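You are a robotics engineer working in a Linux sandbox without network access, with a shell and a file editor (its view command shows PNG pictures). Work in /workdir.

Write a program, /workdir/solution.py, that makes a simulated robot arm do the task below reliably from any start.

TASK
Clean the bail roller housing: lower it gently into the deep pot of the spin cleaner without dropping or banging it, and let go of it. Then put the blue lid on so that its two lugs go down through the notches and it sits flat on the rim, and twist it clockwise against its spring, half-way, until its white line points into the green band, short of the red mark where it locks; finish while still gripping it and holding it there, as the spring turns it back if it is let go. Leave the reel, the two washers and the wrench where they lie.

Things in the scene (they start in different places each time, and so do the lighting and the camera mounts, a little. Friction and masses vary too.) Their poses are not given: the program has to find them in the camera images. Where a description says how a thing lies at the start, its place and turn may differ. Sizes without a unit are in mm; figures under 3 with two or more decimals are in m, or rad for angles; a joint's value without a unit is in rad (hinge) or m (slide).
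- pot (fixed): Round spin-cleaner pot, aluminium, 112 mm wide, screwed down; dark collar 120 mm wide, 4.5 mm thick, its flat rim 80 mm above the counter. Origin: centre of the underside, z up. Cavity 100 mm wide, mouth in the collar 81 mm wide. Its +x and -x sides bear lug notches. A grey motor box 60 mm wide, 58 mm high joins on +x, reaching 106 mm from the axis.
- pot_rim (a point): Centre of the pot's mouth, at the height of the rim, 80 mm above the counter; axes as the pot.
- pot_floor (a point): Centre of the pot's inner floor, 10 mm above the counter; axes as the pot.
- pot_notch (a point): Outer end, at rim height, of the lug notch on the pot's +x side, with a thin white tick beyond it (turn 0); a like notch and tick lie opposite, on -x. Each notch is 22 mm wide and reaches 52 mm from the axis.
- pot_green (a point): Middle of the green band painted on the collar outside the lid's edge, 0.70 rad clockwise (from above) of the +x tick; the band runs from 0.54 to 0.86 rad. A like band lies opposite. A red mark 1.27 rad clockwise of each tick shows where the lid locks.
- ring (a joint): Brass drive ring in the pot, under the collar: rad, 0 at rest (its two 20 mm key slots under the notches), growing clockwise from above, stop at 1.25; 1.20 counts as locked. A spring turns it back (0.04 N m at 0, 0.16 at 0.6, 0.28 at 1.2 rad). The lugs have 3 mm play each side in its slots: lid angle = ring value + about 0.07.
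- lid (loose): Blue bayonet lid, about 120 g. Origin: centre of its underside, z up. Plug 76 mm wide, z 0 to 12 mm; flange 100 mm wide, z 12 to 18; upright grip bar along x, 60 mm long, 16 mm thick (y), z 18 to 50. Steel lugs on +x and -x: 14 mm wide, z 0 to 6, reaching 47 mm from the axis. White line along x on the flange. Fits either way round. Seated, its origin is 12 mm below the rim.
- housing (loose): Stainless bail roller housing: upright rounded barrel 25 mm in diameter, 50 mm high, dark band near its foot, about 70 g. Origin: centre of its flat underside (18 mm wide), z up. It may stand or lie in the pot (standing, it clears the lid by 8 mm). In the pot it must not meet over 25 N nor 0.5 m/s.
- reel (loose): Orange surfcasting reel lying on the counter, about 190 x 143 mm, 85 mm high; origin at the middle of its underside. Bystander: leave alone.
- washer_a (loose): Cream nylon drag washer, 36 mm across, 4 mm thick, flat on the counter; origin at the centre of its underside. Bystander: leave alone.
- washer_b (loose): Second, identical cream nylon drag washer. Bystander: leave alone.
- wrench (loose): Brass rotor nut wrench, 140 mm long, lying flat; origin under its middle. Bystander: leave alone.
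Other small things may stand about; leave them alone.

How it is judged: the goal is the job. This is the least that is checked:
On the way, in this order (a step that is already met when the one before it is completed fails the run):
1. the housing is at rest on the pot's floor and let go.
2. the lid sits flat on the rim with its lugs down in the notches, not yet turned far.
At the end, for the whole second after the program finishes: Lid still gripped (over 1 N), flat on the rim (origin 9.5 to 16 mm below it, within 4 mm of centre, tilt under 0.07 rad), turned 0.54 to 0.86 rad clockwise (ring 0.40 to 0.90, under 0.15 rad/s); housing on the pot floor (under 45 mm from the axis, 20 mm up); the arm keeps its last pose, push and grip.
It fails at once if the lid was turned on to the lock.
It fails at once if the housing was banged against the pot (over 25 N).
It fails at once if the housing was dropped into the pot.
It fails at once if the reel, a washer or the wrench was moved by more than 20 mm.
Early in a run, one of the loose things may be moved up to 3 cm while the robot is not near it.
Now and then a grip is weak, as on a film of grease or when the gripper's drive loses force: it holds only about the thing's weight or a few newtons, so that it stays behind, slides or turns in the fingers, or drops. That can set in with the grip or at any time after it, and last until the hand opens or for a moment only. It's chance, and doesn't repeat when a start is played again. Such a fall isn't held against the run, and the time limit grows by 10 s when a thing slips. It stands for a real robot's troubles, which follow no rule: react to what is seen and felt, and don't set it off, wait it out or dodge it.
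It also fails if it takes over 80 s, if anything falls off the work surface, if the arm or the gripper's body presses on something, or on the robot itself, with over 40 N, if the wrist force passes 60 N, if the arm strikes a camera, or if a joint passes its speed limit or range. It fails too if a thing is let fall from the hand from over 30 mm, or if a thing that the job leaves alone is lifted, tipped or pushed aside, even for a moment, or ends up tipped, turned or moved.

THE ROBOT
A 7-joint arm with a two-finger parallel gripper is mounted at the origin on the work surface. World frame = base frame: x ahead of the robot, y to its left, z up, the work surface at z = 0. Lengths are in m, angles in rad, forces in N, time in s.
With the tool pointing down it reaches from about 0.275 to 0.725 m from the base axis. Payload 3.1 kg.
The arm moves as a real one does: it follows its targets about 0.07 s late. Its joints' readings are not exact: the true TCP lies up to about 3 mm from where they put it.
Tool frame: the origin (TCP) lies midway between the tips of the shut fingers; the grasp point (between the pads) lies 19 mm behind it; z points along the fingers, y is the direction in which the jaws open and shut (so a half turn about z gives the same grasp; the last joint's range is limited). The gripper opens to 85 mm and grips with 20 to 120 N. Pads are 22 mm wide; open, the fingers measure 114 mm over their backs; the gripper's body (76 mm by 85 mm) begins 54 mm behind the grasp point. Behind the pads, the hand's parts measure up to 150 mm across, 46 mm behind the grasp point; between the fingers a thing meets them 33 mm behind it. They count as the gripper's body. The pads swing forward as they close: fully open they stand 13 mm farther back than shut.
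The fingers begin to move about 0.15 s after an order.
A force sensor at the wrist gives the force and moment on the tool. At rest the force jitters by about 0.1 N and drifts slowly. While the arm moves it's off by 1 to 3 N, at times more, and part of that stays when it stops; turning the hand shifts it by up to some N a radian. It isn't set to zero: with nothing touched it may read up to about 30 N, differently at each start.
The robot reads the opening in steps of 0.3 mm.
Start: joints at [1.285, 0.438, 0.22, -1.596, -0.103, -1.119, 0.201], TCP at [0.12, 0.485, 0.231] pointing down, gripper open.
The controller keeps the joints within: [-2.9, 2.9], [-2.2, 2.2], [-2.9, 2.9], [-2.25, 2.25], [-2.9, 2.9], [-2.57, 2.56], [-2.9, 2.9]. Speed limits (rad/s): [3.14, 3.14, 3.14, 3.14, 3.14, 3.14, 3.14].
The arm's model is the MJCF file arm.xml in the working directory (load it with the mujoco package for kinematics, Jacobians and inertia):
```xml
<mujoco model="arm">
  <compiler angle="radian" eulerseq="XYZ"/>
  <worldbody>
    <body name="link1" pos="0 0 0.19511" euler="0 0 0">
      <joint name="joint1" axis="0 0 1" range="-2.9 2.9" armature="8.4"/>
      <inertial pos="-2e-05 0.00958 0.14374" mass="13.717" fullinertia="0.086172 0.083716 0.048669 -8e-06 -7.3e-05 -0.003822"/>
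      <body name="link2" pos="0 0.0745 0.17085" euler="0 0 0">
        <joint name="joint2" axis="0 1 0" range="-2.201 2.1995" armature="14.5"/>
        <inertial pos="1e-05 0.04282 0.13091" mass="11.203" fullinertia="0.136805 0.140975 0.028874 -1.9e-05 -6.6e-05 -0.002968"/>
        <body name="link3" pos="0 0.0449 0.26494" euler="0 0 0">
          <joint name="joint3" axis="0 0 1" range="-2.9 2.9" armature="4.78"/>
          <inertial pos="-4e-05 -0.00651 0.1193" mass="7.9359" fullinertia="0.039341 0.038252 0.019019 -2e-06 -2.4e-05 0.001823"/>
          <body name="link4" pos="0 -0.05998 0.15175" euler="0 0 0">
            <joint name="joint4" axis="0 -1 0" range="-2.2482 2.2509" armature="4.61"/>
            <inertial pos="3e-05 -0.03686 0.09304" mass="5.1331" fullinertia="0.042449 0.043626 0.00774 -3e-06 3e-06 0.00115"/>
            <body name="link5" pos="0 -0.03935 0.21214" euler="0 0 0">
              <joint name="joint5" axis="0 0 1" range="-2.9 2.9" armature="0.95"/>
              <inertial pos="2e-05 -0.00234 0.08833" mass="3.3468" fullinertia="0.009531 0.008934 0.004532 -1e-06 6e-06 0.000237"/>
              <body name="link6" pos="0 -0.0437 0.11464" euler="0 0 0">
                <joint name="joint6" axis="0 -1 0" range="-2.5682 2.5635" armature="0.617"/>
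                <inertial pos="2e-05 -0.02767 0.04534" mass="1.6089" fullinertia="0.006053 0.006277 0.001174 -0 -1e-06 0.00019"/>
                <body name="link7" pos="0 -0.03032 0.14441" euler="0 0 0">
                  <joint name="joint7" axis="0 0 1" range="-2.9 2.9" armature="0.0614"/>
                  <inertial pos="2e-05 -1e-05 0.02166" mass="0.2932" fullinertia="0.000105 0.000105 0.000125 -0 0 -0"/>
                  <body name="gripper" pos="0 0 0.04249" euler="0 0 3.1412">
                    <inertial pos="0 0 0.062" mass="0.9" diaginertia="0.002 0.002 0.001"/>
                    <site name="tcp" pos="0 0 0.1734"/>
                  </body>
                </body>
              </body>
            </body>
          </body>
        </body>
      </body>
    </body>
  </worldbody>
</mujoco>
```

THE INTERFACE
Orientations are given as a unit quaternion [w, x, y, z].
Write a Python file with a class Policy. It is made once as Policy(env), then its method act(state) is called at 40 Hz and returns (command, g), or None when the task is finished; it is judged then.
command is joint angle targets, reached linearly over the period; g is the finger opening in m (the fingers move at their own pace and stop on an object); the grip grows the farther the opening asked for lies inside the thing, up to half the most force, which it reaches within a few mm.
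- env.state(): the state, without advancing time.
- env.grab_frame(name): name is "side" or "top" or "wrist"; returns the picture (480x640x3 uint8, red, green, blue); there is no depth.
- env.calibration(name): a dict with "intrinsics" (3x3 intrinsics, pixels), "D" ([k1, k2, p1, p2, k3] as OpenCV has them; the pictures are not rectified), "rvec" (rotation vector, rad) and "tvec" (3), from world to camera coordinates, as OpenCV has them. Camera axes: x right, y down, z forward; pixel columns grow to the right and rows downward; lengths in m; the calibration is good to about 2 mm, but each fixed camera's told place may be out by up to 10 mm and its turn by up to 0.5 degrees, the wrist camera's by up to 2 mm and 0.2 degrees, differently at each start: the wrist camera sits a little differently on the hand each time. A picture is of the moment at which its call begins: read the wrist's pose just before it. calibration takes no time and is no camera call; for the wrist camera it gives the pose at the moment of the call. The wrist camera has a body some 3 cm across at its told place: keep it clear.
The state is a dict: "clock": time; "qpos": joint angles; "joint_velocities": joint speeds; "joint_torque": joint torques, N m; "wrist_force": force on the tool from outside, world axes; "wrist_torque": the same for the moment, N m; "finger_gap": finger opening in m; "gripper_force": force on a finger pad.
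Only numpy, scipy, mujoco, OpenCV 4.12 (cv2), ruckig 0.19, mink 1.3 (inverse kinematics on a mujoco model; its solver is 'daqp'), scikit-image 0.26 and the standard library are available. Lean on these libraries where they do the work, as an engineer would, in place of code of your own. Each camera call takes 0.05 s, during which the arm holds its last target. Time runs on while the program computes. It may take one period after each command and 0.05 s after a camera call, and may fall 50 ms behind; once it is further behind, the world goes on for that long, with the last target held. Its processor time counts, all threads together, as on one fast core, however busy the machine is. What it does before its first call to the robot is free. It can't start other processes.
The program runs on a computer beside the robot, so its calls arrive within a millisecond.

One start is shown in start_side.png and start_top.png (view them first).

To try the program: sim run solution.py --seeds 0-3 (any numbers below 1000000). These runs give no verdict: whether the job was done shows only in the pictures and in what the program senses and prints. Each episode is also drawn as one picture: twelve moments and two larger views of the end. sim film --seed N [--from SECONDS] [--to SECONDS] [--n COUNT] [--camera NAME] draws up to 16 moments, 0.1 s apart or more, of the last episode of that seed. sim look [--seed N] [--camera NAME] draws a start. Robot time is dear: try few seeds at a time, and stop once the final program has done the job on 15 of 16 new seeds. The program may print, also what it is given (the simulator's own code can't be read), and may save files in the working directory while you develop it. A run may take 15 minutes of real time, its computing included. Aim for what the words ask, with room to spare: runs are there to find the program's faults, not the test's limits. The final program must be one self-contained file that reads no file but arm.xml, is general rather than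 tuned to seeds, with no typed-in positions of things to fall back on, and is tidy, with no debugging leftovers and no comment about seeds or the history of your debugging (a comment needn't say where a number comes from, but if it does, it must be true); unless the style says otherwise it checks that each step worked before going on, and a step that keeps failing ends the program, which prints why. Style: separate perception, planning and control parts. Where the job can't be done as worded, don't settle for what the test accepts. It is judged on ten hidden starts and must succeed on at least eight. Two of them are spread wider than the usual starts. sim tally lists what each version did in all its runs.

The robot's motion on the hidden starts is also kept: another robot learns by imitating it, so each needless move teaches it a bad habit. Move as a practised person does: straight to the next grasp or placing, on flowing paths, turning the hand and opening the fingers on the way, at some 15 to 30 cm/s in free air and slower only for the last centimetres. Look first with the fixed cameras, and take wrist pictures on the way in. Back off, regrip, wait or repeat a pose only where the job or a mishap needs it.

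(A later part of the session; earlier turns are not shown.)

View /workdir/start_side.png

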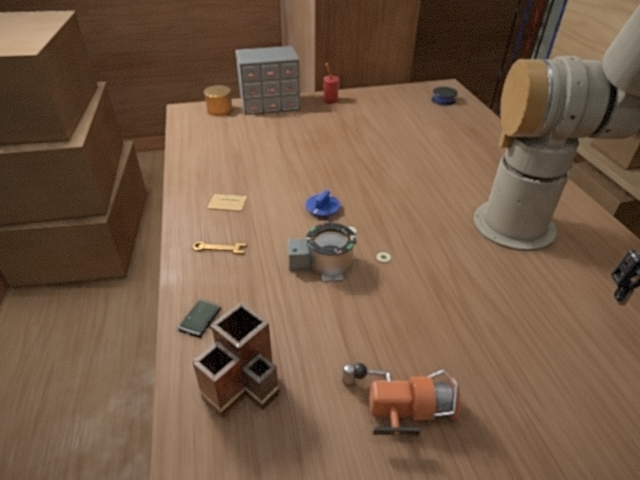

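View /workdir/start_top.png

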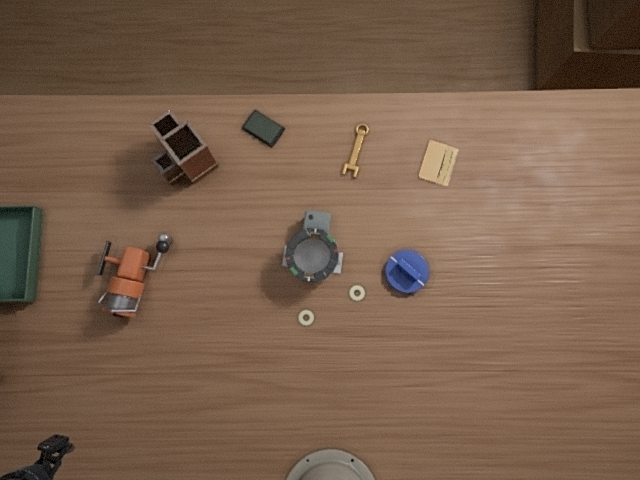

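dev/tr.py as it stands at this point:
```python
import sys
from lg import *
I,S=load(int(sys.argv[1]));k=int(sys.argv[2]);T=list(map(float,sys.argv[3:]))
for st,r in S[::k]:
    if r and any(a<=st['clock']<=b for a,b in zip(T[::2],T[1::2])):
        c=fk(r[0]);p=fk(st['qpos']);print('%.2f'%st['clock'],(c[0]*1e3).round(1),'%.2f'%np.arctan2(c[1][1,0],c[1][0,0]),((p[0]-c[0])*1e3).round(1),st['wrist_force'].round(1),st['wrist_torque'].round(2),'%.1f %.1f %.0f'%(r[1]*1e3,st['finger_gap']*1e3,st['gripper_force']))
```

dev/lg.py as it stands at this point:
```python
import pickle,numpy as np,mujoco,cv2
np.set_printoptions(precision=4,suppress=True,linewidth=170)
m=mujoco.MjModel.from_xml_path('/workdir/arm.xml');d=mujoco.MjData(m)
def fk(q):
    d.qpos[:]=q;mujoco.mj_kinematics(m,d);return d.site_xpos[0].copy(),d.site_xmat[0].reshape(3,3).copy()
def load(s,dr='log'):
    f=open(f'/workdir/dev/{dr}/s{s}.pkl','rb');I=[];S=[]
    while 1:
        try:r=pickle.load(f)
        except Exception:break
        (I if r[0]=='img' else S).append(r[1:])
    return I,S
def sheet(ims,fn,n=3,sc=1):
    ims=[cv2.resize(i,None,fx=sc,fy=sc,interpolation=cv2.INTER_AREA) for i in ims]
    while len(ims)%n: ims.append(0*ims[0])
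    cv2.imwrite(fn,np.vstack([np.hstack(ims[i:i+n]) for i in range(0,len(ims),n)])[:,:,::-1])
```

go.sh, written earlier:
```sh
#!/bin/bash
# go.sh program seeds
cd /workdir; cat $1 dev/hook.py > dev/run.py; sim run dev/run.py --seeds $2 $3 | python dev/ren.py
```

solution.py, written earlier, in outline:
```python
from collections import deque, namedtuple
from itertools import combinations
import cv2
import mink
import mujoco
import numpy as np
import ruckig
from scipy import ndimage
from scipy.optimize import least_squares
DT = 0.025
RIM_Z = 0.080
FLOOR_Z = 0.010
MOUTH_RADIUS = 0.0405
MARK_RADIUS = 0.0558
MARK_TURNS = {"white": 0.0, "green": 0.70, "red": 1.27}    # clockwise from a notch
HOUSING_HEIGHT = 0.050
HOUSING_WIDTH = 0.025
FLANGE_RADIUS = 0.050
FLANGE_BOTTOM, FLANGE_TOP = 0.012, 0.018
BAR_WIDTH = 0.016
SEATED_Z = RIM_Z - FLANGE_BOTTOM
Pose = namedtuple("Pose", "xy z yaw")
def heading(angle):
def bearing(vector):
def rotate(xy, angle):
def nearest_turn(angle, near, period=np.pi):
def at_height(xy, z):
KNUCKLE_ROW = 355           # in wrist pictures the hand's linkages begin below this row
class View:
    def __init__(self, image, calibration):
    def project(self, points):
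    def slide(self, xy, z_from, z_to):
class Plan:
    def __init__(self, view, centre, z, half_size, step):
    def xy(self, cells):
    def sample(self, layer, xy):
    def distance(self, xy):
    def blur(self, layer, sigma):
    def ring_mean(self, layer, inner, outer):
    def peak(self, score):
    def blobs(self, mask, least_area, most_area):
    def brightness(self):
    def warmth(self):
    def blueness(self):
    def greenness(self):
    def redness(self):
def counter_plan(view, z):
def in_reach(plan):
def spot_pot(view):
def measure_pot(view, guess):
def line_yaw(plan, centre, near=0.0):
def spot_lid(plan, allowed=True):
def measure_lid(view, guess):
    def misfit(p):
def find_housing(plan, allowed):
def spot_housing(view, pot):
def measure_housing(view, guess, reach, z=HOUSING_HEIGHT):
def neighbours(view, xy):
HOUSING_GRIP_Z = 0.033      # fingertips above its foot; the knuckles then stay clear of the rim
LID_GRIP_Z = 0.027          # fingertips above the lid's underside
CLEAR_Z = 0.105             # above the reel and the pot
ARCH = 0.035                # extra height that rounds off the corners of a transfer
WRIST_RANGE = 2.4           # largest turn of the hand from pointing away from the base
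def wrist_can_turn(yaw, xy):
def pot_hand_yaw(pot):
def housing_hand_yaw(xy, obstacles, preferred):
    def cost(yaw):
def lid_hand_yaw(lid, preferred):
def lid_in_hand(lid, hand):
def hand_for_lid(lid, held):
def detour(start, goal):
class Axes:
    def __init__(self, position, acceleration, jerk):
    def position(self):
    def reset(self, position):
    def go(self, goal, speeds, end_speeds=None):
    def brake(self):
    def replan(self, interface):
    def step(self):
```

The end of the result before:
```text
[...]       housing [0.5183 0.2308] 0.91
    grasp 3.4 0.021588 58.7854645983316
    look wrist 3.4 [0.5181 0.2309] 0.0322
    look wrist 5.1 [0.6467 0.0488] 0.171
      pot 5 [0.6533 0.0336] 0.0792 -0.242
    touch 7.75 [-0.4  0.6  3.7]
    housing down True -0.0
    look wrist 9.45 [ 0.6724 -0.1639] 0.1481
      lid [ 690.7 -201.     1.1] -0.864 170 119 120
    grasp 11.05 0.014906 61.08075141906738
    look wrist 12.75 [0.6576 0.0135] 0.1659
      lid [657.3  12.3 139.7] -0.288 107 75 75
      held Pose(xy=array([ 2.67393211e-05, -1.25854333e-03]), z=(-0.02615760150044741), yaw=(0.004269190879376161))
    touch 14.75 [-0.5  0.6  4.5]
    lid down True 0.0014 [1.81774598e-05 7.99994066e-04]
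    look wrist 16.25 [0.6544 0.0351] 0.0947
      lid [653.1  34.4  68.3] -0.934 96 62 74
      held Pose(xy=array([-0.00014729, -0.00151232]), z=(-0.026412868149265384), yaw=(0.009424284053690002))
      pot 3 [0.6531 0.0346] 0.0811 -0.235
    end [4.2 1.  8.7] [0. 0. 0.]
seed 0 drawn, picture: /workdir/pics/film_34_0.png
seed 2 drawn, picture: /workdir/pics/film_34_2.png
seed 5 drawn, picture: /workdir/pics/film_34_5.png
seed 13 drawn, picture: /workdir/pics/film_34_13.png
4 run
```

```bash
cd /workdir/dev; python tr.py 2 1 3.25 4.1; python tr.py 0 1 8.1 8.8
```

View /workdir/pics/film_34_2.png

View /workdir/pics/film_34_5.png

```text
3.25 [506.3 264.7  33. ] -0.41 [-0.9 -0.2 -1.4] [ -3.3  -5.3 -16.6] [ 0.24 -0.12 -0.01] 13.0 32.6 0
3.27 [506.3 264.7  33. ] -0.41 [-0.9 -0.2 -1.4] [ -3.3  -5.3 -16.8] [ 0.23 -0.12  0.  ] 13.0 29.0 0
3.30 [506.3 264.7  33. ] -0.41 [-0.7 -0.1 -1.2] [ -2.8  -5.3 -16.3] [ 0.24 -0.15 -0.  ] 13.0 25.2 0
3.33 [506.3 264.7  33. ] -0.41 [-0.5 -0.1 -1. ] [-4.2 -5.9 -7.2] [0.13 0.13 0.  ] 13.0 21.8 48
3.35 [506.3 264.7  33. ] -0.41 [-0.2  0.1 -0.8] [ -1.2  -4.4 -15.9] [ 0.33 -0.3  -0.01] 13.0 21.6 59
3.42 [506.3 264.7  33.1] -0.41 [-0.4  0.1 -1. ] [ -2.9  -4.6 -11.6] [ 0.4  -0.18 -0.  ] 13.0 21.6 59
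3.45 [506.3 264.7  33.4] -0.41 [-0.4  0.1 -1.3] [ -3.   -4.8 -11.1] [ 0.3  -0.12 -0.01] 13.0 21.6 59
3.48 [506.3 264.7  34. ] -0.41 [-0.3  0.1 -1.9] [-3.  -4.9 -9.2] [ 0.26 -0.1  -0.  ] 13.0 21.6 60
3.50 [506.3 264.7  35. ] -0.41 [-0.4  0.1 -2.8] [ -2.9  -4.8 -11.1] [ 0.31 -0.14 -0.  ] 13.0 21.6 60
3.52 [506.3 264.7  36.4] -0.41 [-0.4  0.1 -4.2] [ -2.9  -4.9 -11. ] [ 0.29 -0.14 -0.  ] 13.0 21.6 60
3.55 [506.3 264.7  38.3] -0.41 [-0.4  0.1 -6.2] [ -2.3  -5.3 -15.9] [ 0.22 -0.19 -0.  ] 13.0 21.8 50
3.58 [506.3 264.7  40.7] -0.41 [-0.6 -0.  -8.7] [ -2.7  -4.9 -16.8] [ 0.25 -0.15 -0.  ] 13.0 23.4 18
3.60 [506.3 264.7  43.6] -0.41 [ -0.9  -0.1 -11.5] [ -2.9  -4.9 -18. ] [ 0.26 -0.14 -0.01] 13.0 23.9 7
3.62 [506.3 264.7  47. ] -0.41 [ -1.1  -0.4 -14. ] [ -3.   -5.  -18.4] [ 0.28 -0.15 -0.  ] 13.0 23.9 6
3.65 [506.3 264.7  51. ] -0.41 [ -1.3  -1.  -16.1] [ -2.4  -5.  -18. ] [ 0.3 -0.2 -0. ] 13.0 23.9 3
3.67 [506.3 264.7  55.4] -0.41 [ -1.8  -1.6 -18. ] [ -2.9  -5.6 -17.2] [ 0.27 -0.19 -0.  ] 13.0 23.9 2
3.70 [506.3 264.7  60.2] -0.41 [ -2.6  -2.1 -19.6] [ -3.3  -5.7 -17.2] [ 0.22 -0.14 -0.  ] 13.0 23.9 2
3.73 [506.3 264.7  65.3] -0.41 [ -3.1  -2.4 -21.1] [ -4.   -5.7 -17.1] [ 0.26 -0.12 -0.01] 13.0 21.1 0
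8.10 [543.8 -12.   42.3] -0.49 [ 0.  -0.   0.5] [ 11.7   1.  -19.5] [-0.12 -0.27 -0.08] 13.0 21.6 59
8.12 [543.8 -12.   42.2] -0.49 [ 0.  -0.   0.5] [ 11.4   0.9 -19.6] [-0.11 -0.27 -0.07] 13.0 21.6 59
8.15 [543.8 -12.   42. ] -0.49 [0.  0.  0.5] [ 11.4   0.9 -19.6] [-0.12 -0.26 -0.07] 13.0 21.6 59
8.18 [543.8 -12.   41.9] -0.49 [0.  0.  0.5] [ 11.5   1.  -19.6] [-0.11 -0.27 -0.07] 13.0 21.6 59
8.20 [543.8 -12.   41.7] -0.49 [0.  0.  0.5] [ 11.5   0.9 -19.6] [-0.11 -0.27 -0.07] 13.0 21.6 59
8.22 [543.8 -12.   41.6] -0.49 [0.  0.  0.5] [ 11.4   0.9 -18.7] [-0.08 -0.27 -0.07] 13.0 21.6 59
8.25 [543.8 -12.   42. ] -0.49 [ 0.2 -0.   0. ] [ 11.2   0.9 -15.7] [-0.08 -0.18 -0.07] 34.0 21.6 60
8.28 [543.8 -12.   42. ] -0.49 [ 0.3 -0.1  0. ] [ 11.2   1.1 -15.7] [-0.05 -0.16 -0.08] 34.0 21.6 60
8.30 [543.8 -12.   42. ] -0.49 [ 0.3 -0.1 -0. ] [ 10.9   1.3 -13.5] [-0.03 -0.11 -0.08] 34.0 21.6 60
8.32 [543.8 -12.   42. ] -0.49 [ 0.3 -0.1 -0. ] [ 10.8   0.9 -14. ] [-0.09 -0.1  -0.08] 34.0 21.6 60
8.35 [543.8 -12.   42. ] -0.49 [ 0.3 -0.  -0. ] [ 10.7   1.1 -14.3] [-0.05 -0.13 -0.08] 34.0 21.6 60
8.38 [543.8 -12.   42. ] -0.49 [ 0.3 -0.  -0. ] [ 10.8   1.1 -14.5] [-0.06 -0.12 -0.07] 34.0 21.6 60
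8.40 [543.8 -12.   42. ] -0.49 [ 0.3 -0.1 -0. ] [ 10.8   1.1 -14. ] [-0.04 -0.11 -0.09] 34.0 21.6 60
8.43 [543.8 -12.   42. ] -0.49 [ 0.3 -0.  -0.1] [ 12.    0.7 -19.2] [-0.11 -0.33 -0.07] 34.0 23.9 6
8.45 [543.8 -12.   42. ] -0.49 [ 0.  -0.  -0.3] [ 11.2   0.8 -18.7] [-0.11 -0.26 -0.07] 34.0 27.5 0
8.47 [543.8 -12.   42. ] -0.49 [-0.1 -0.  -0.4] [ 11.1   0.8 -18.9] [-0.11 -0.24 -0.07] 34.0 31.1 0
8.50 [543.8 -12.   42.1] -0.49 [ 0.  -0.  -0.4] [ 11.4   0.8 -18.9] [-0.12 -0.26 -0.07] 34.0 33.4 0
8.53 [543.8 -12.   42.4] -0.49 [ 0.2 -0.  -0.6] [ 11.5   0.8 -18.6] [-0.11 -0.27 -0.07] 34.0 33.9 0
8.55 [543.8 -12.   43. ] -0.49 [ 0.3 -0.  -1.1] [ 11.6   0.8 -18.5] [-0.11 -0.28 -0.07] 34.0 33.9 0
8.57 [543.8 -12.   44. ] -0.49 [ 0.2 -0.  -2.1] [ 11.6   0.7 -18.8] [-0.12 -0.27 -0.07] 34.0 33.9 0
8.60 [543.8 -12.   45.4] -0.49 [ 0.1  0.  -3.6] [ 11.4   0.7 -19. ] [-0.11 -0.26 -0.08] 34.0 33.9 0
8.62 [543.8 -12.   47.3] -0.49 [ 0.  -0.  -5.6] [ 11.3   0.6 -19.2] [-0.11 -0.25 -0.08] 34.0 33.9 0
8.65 [543.8 -12.   49.7] -0.49 [ 0.1 -0.  -8. ] [ 11.4   0.5 -19.1] [-0.11 -0.26 -0.07] 34.0 33.9 0
8.68 [543.8 -12.   52.6] -0.49 [ -0.   -0.1 -10.8] [ 12.5   0.7 -19.4] [-0.11 -0.35 -0.07] 34.0 33.9 0
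8.70 [543.8 -12.   56.1] -0.49 [ -0.9  -0.3 -13.8] [ 12.6   0.6 -19.8] [-0.11 -0.36 -0.08] 34.0 33.9 0
8.72 [543.8 -12.   60. ] -0.49 [ -2.6  -0.5 -16.7] [ 12.1   0.8 -20.3] [-0.12 -0.3  -0.07] 34.0 33.9 0
8.75 [543.8 -12.   64.4] -0.49 [ -4.3  -0.7 -19.3] [ 11.3   0.9 -20.8] [-0.12 -0.24 -0.07] 34.0 33.9 0
8.78 [543.8 -12.   69.2] -0.49 [ -5.5  -0.7 -21.3] [ 11.3   0.5 -20.8] [-0.13 -0.21 -0.08] 34.0 33.9 0
8.80 [543.8 -12.   74.3] -0.49 [ -5.9  -0.7 -22.7] [ 10.7   0.9 -20.8] [-0.12 -0.2  -0.07] 34.0 33.9 0
```

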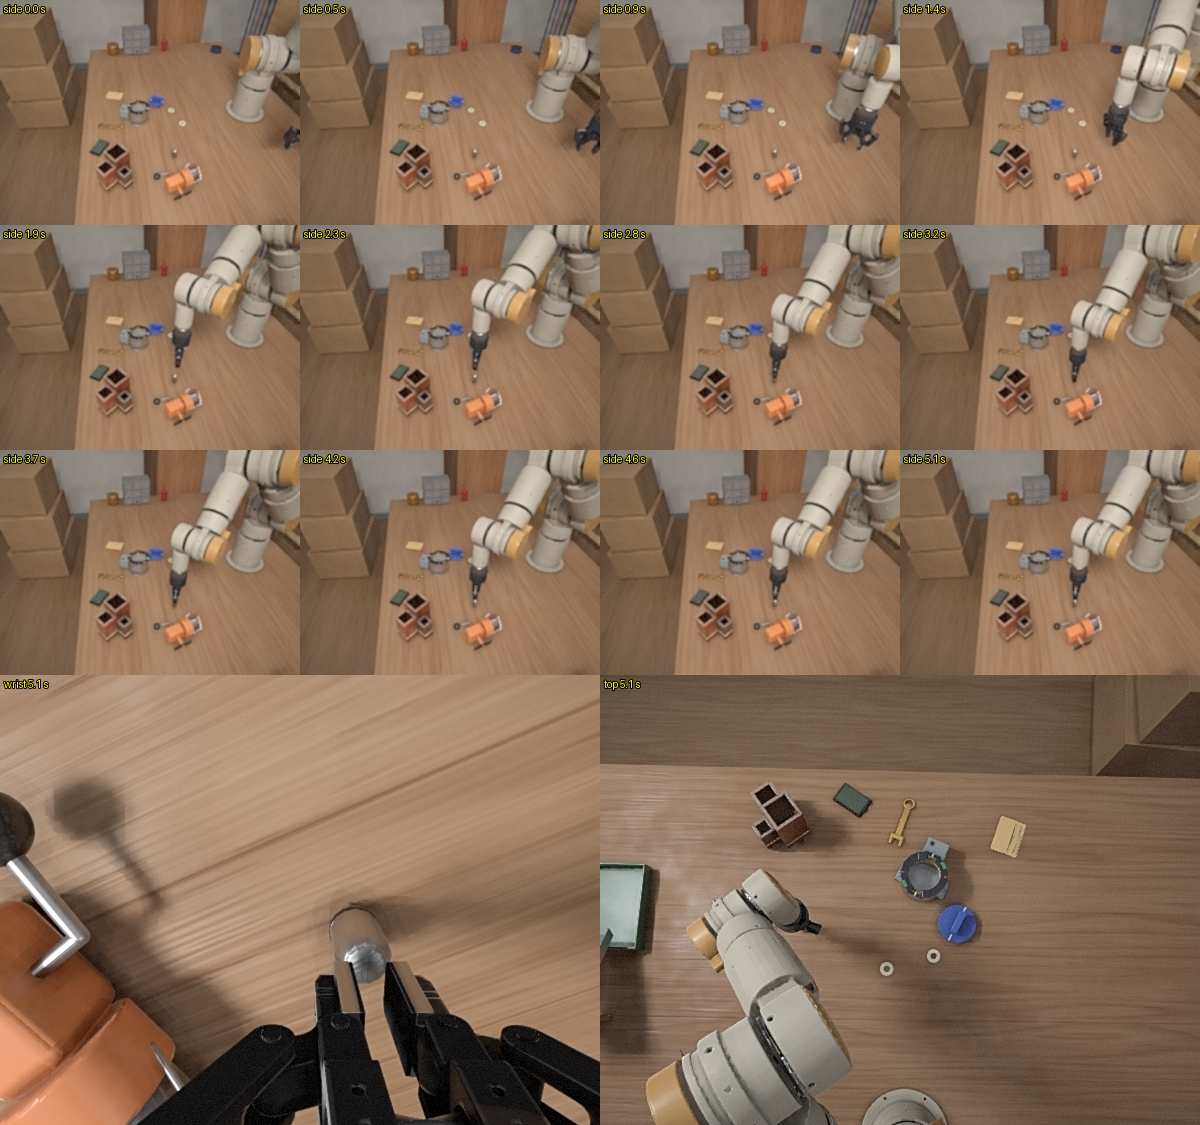

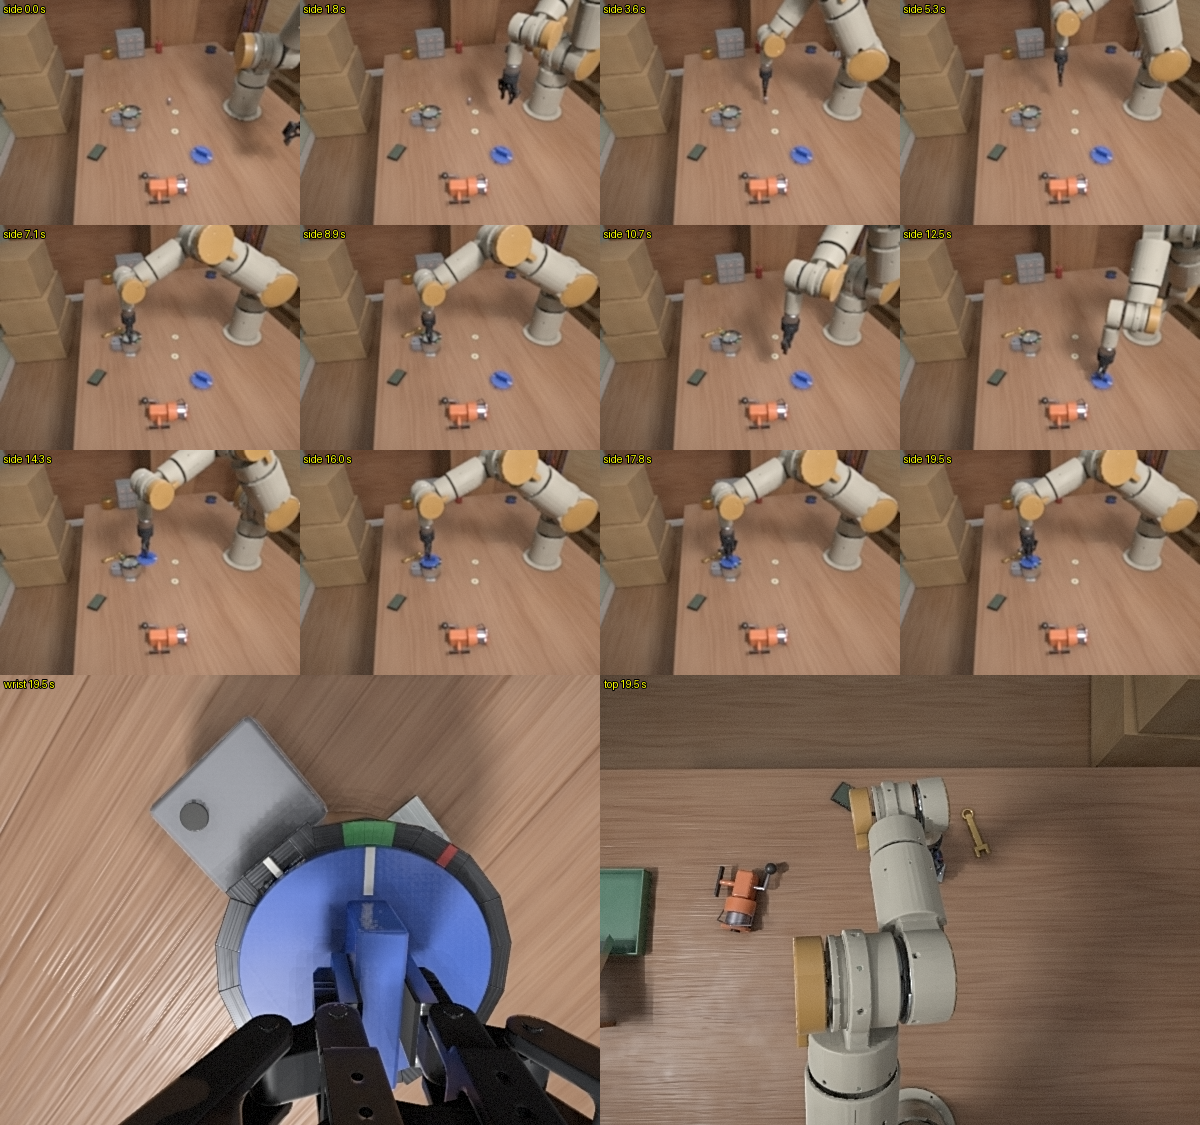

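```bash
cd /workdir; cat > dev/drop.py <<'E'

class _P(Policy):
    def job(self):
        arm=self.arm
        self.survey()
        yield from self.pick_housing(self.housing)
        for what in (0,1):
            g=self.transfer(self.pot.xy,self.pot.yaw,.03);p0=arm.goal.xy
            for _ in g:
                yield
                if np.linalg.norm(arm.goal.xy-p0)>.03: break
            self.held_gap=None;arm.opening=arm.gap+.008
            yield from self.pause(.25)
            arm.stop();p=arm.goal.xy
            arm.opening=.046
            yield from self.pause(.5)
            arm.go_to_height(.2)
            for i in range(3):
                yield from self.pause(.6);self.look()
            arm.travel(rotate(p,.7 if p[1]>0 else -.7),arm.goal.yaw)
            yield from self.pause(2);self.look('top')
            if what==0: yield from self.pick_lid(self.lid)
Policy=_P
E
cat solution.py dev/drop.py > dev/x.py; dev/go.sh dev/x.py 0,6,9 | grep -E 'seed|peaks|Giv'; cd dev;python -c "
from lg import *
o=[]
for s in (0,6,9):
    I,S=load(s);o+=[I[k][1] for k in (3,5,6,-2,-1)]
sheet(o,'a.png',5,.62)"
```

View /workdir/dev/a.png

```text
seed 0: ran (20.62 s)
  peaks (forces smoothed over 0.04 s; joint_speed as a share of its limit): {'wrist_N': 7.34, 'joint_speed': 0.32}
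seed 6: ran (21.4 s)
  peaks (forces smoothed over 0.04 s; joint_speed as a share of its limit): {'wrist_N': 5.98, 'joint_speed': 0.49}
seed 9: ran (21.52 s)
  peaks (forces smoothed over 0.04 s; joint_speed as a share of its limit): {'wrist_N': 12.75, 'joint_speed': 0.36}
seed 0 drawn, picture: /workdir/pics/film_37_0.png
seed 6 drawn, picture: /workdir/pics/film_37_6.png
seed 9 drawn, picture: /workdir/pics/film_37_9.png
```

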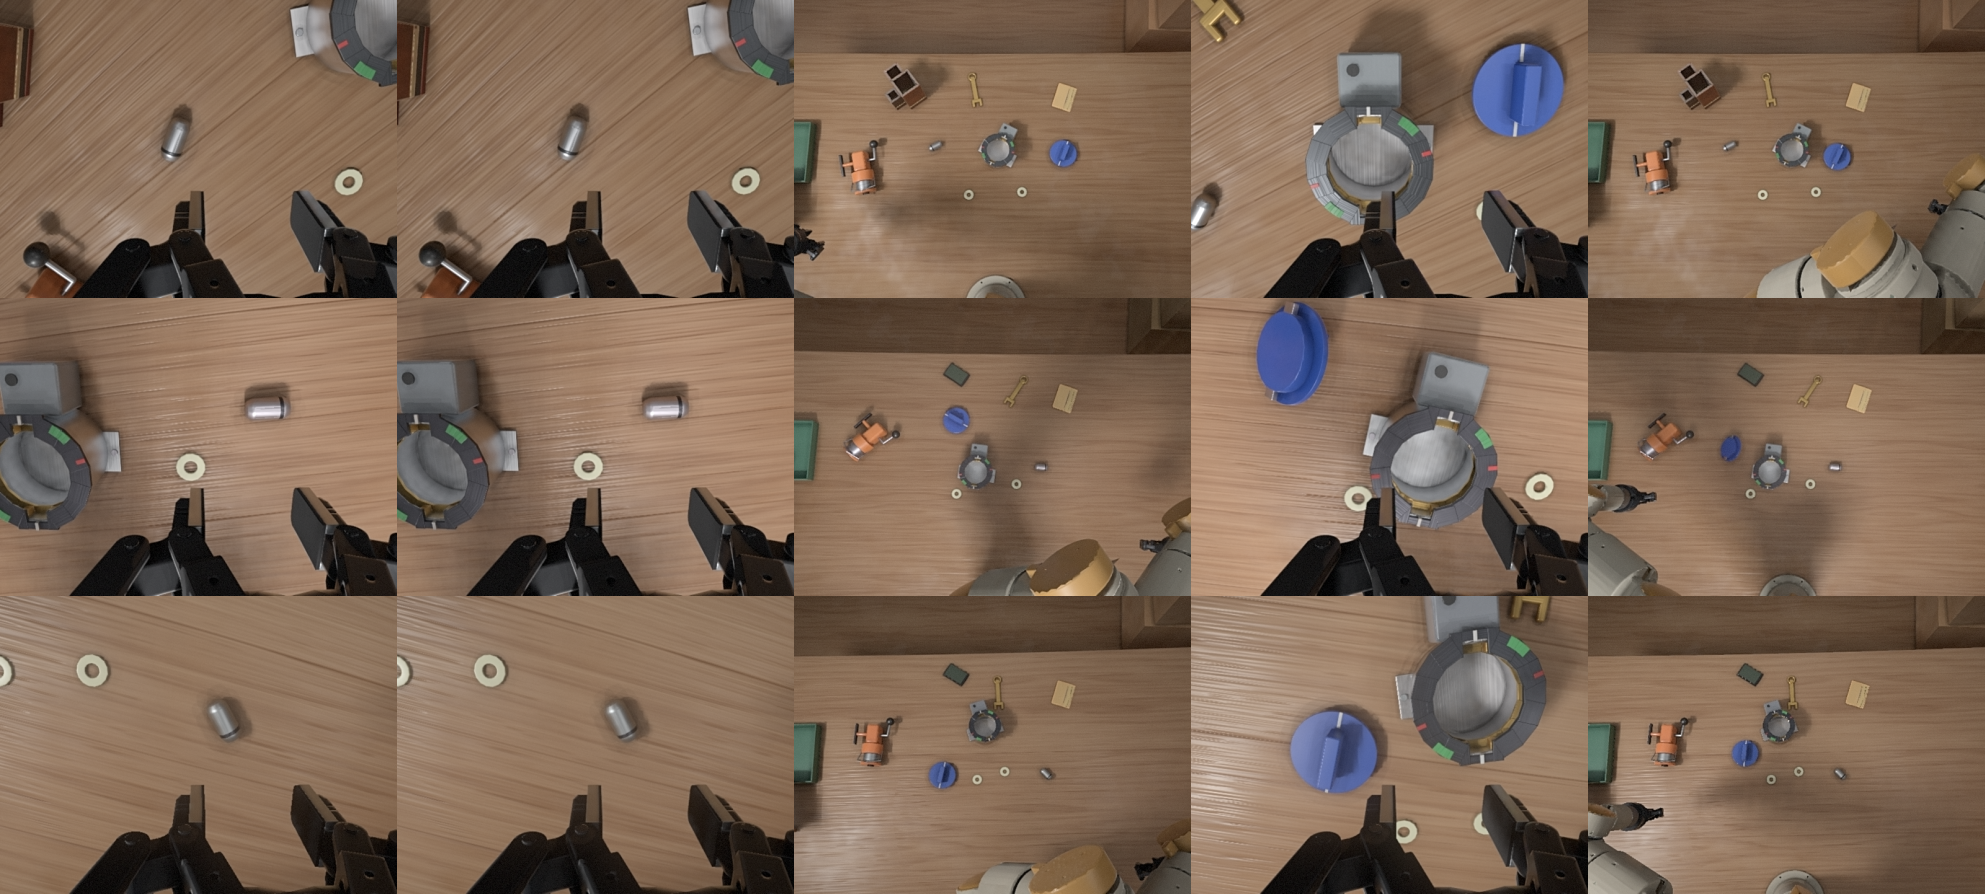

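```bash
cd /workdir/dev; mkdir -p drop; cp log/s{0,6,9}.pkl drop/; cat > z.py <<'E'
import sys;sys.path.insert(0,'/workdir')
from lg import *
import solution as S
o=[];o2=[]
for s,k,uv in((0,5,(285,217)),(6,5,(434,177)),(9,5,(362,200)),(0,1,(372,218)),(6,1,None)):
    I,_=load(s,'drop');v=S.View(I[k][1],I[k][2])
    if uv is None: c=S.measure_housing(v,fk(I[k][3]['qpos'])[0][:2],.06)
    else:
        r=v.rotation.T@np.linalg.solve(v.intrinsics,[*uv,1]);c=(v.origin+r*(.018-v.origin[2])/r[2])[:2]
    p=S.Plan(v,c,.018,.05,.001);w=p.warmth();g=np.clip(1-w/np.median(w),0,1)
    o.append(cv2.resize(p.rgb.astype(np.uint8),(380,380),interpolation=cv2.INTER_CUBIC));o2.append(cv2.resize(np.dstack([g*255]*3).astype(np.uint8),(380,380)))
sheet(o+o2,'a.png',5)
E
python z.py
```

View /workdir/dev/a.png

```text
  housing [ 0.5029 -0.3185] 0.89
```

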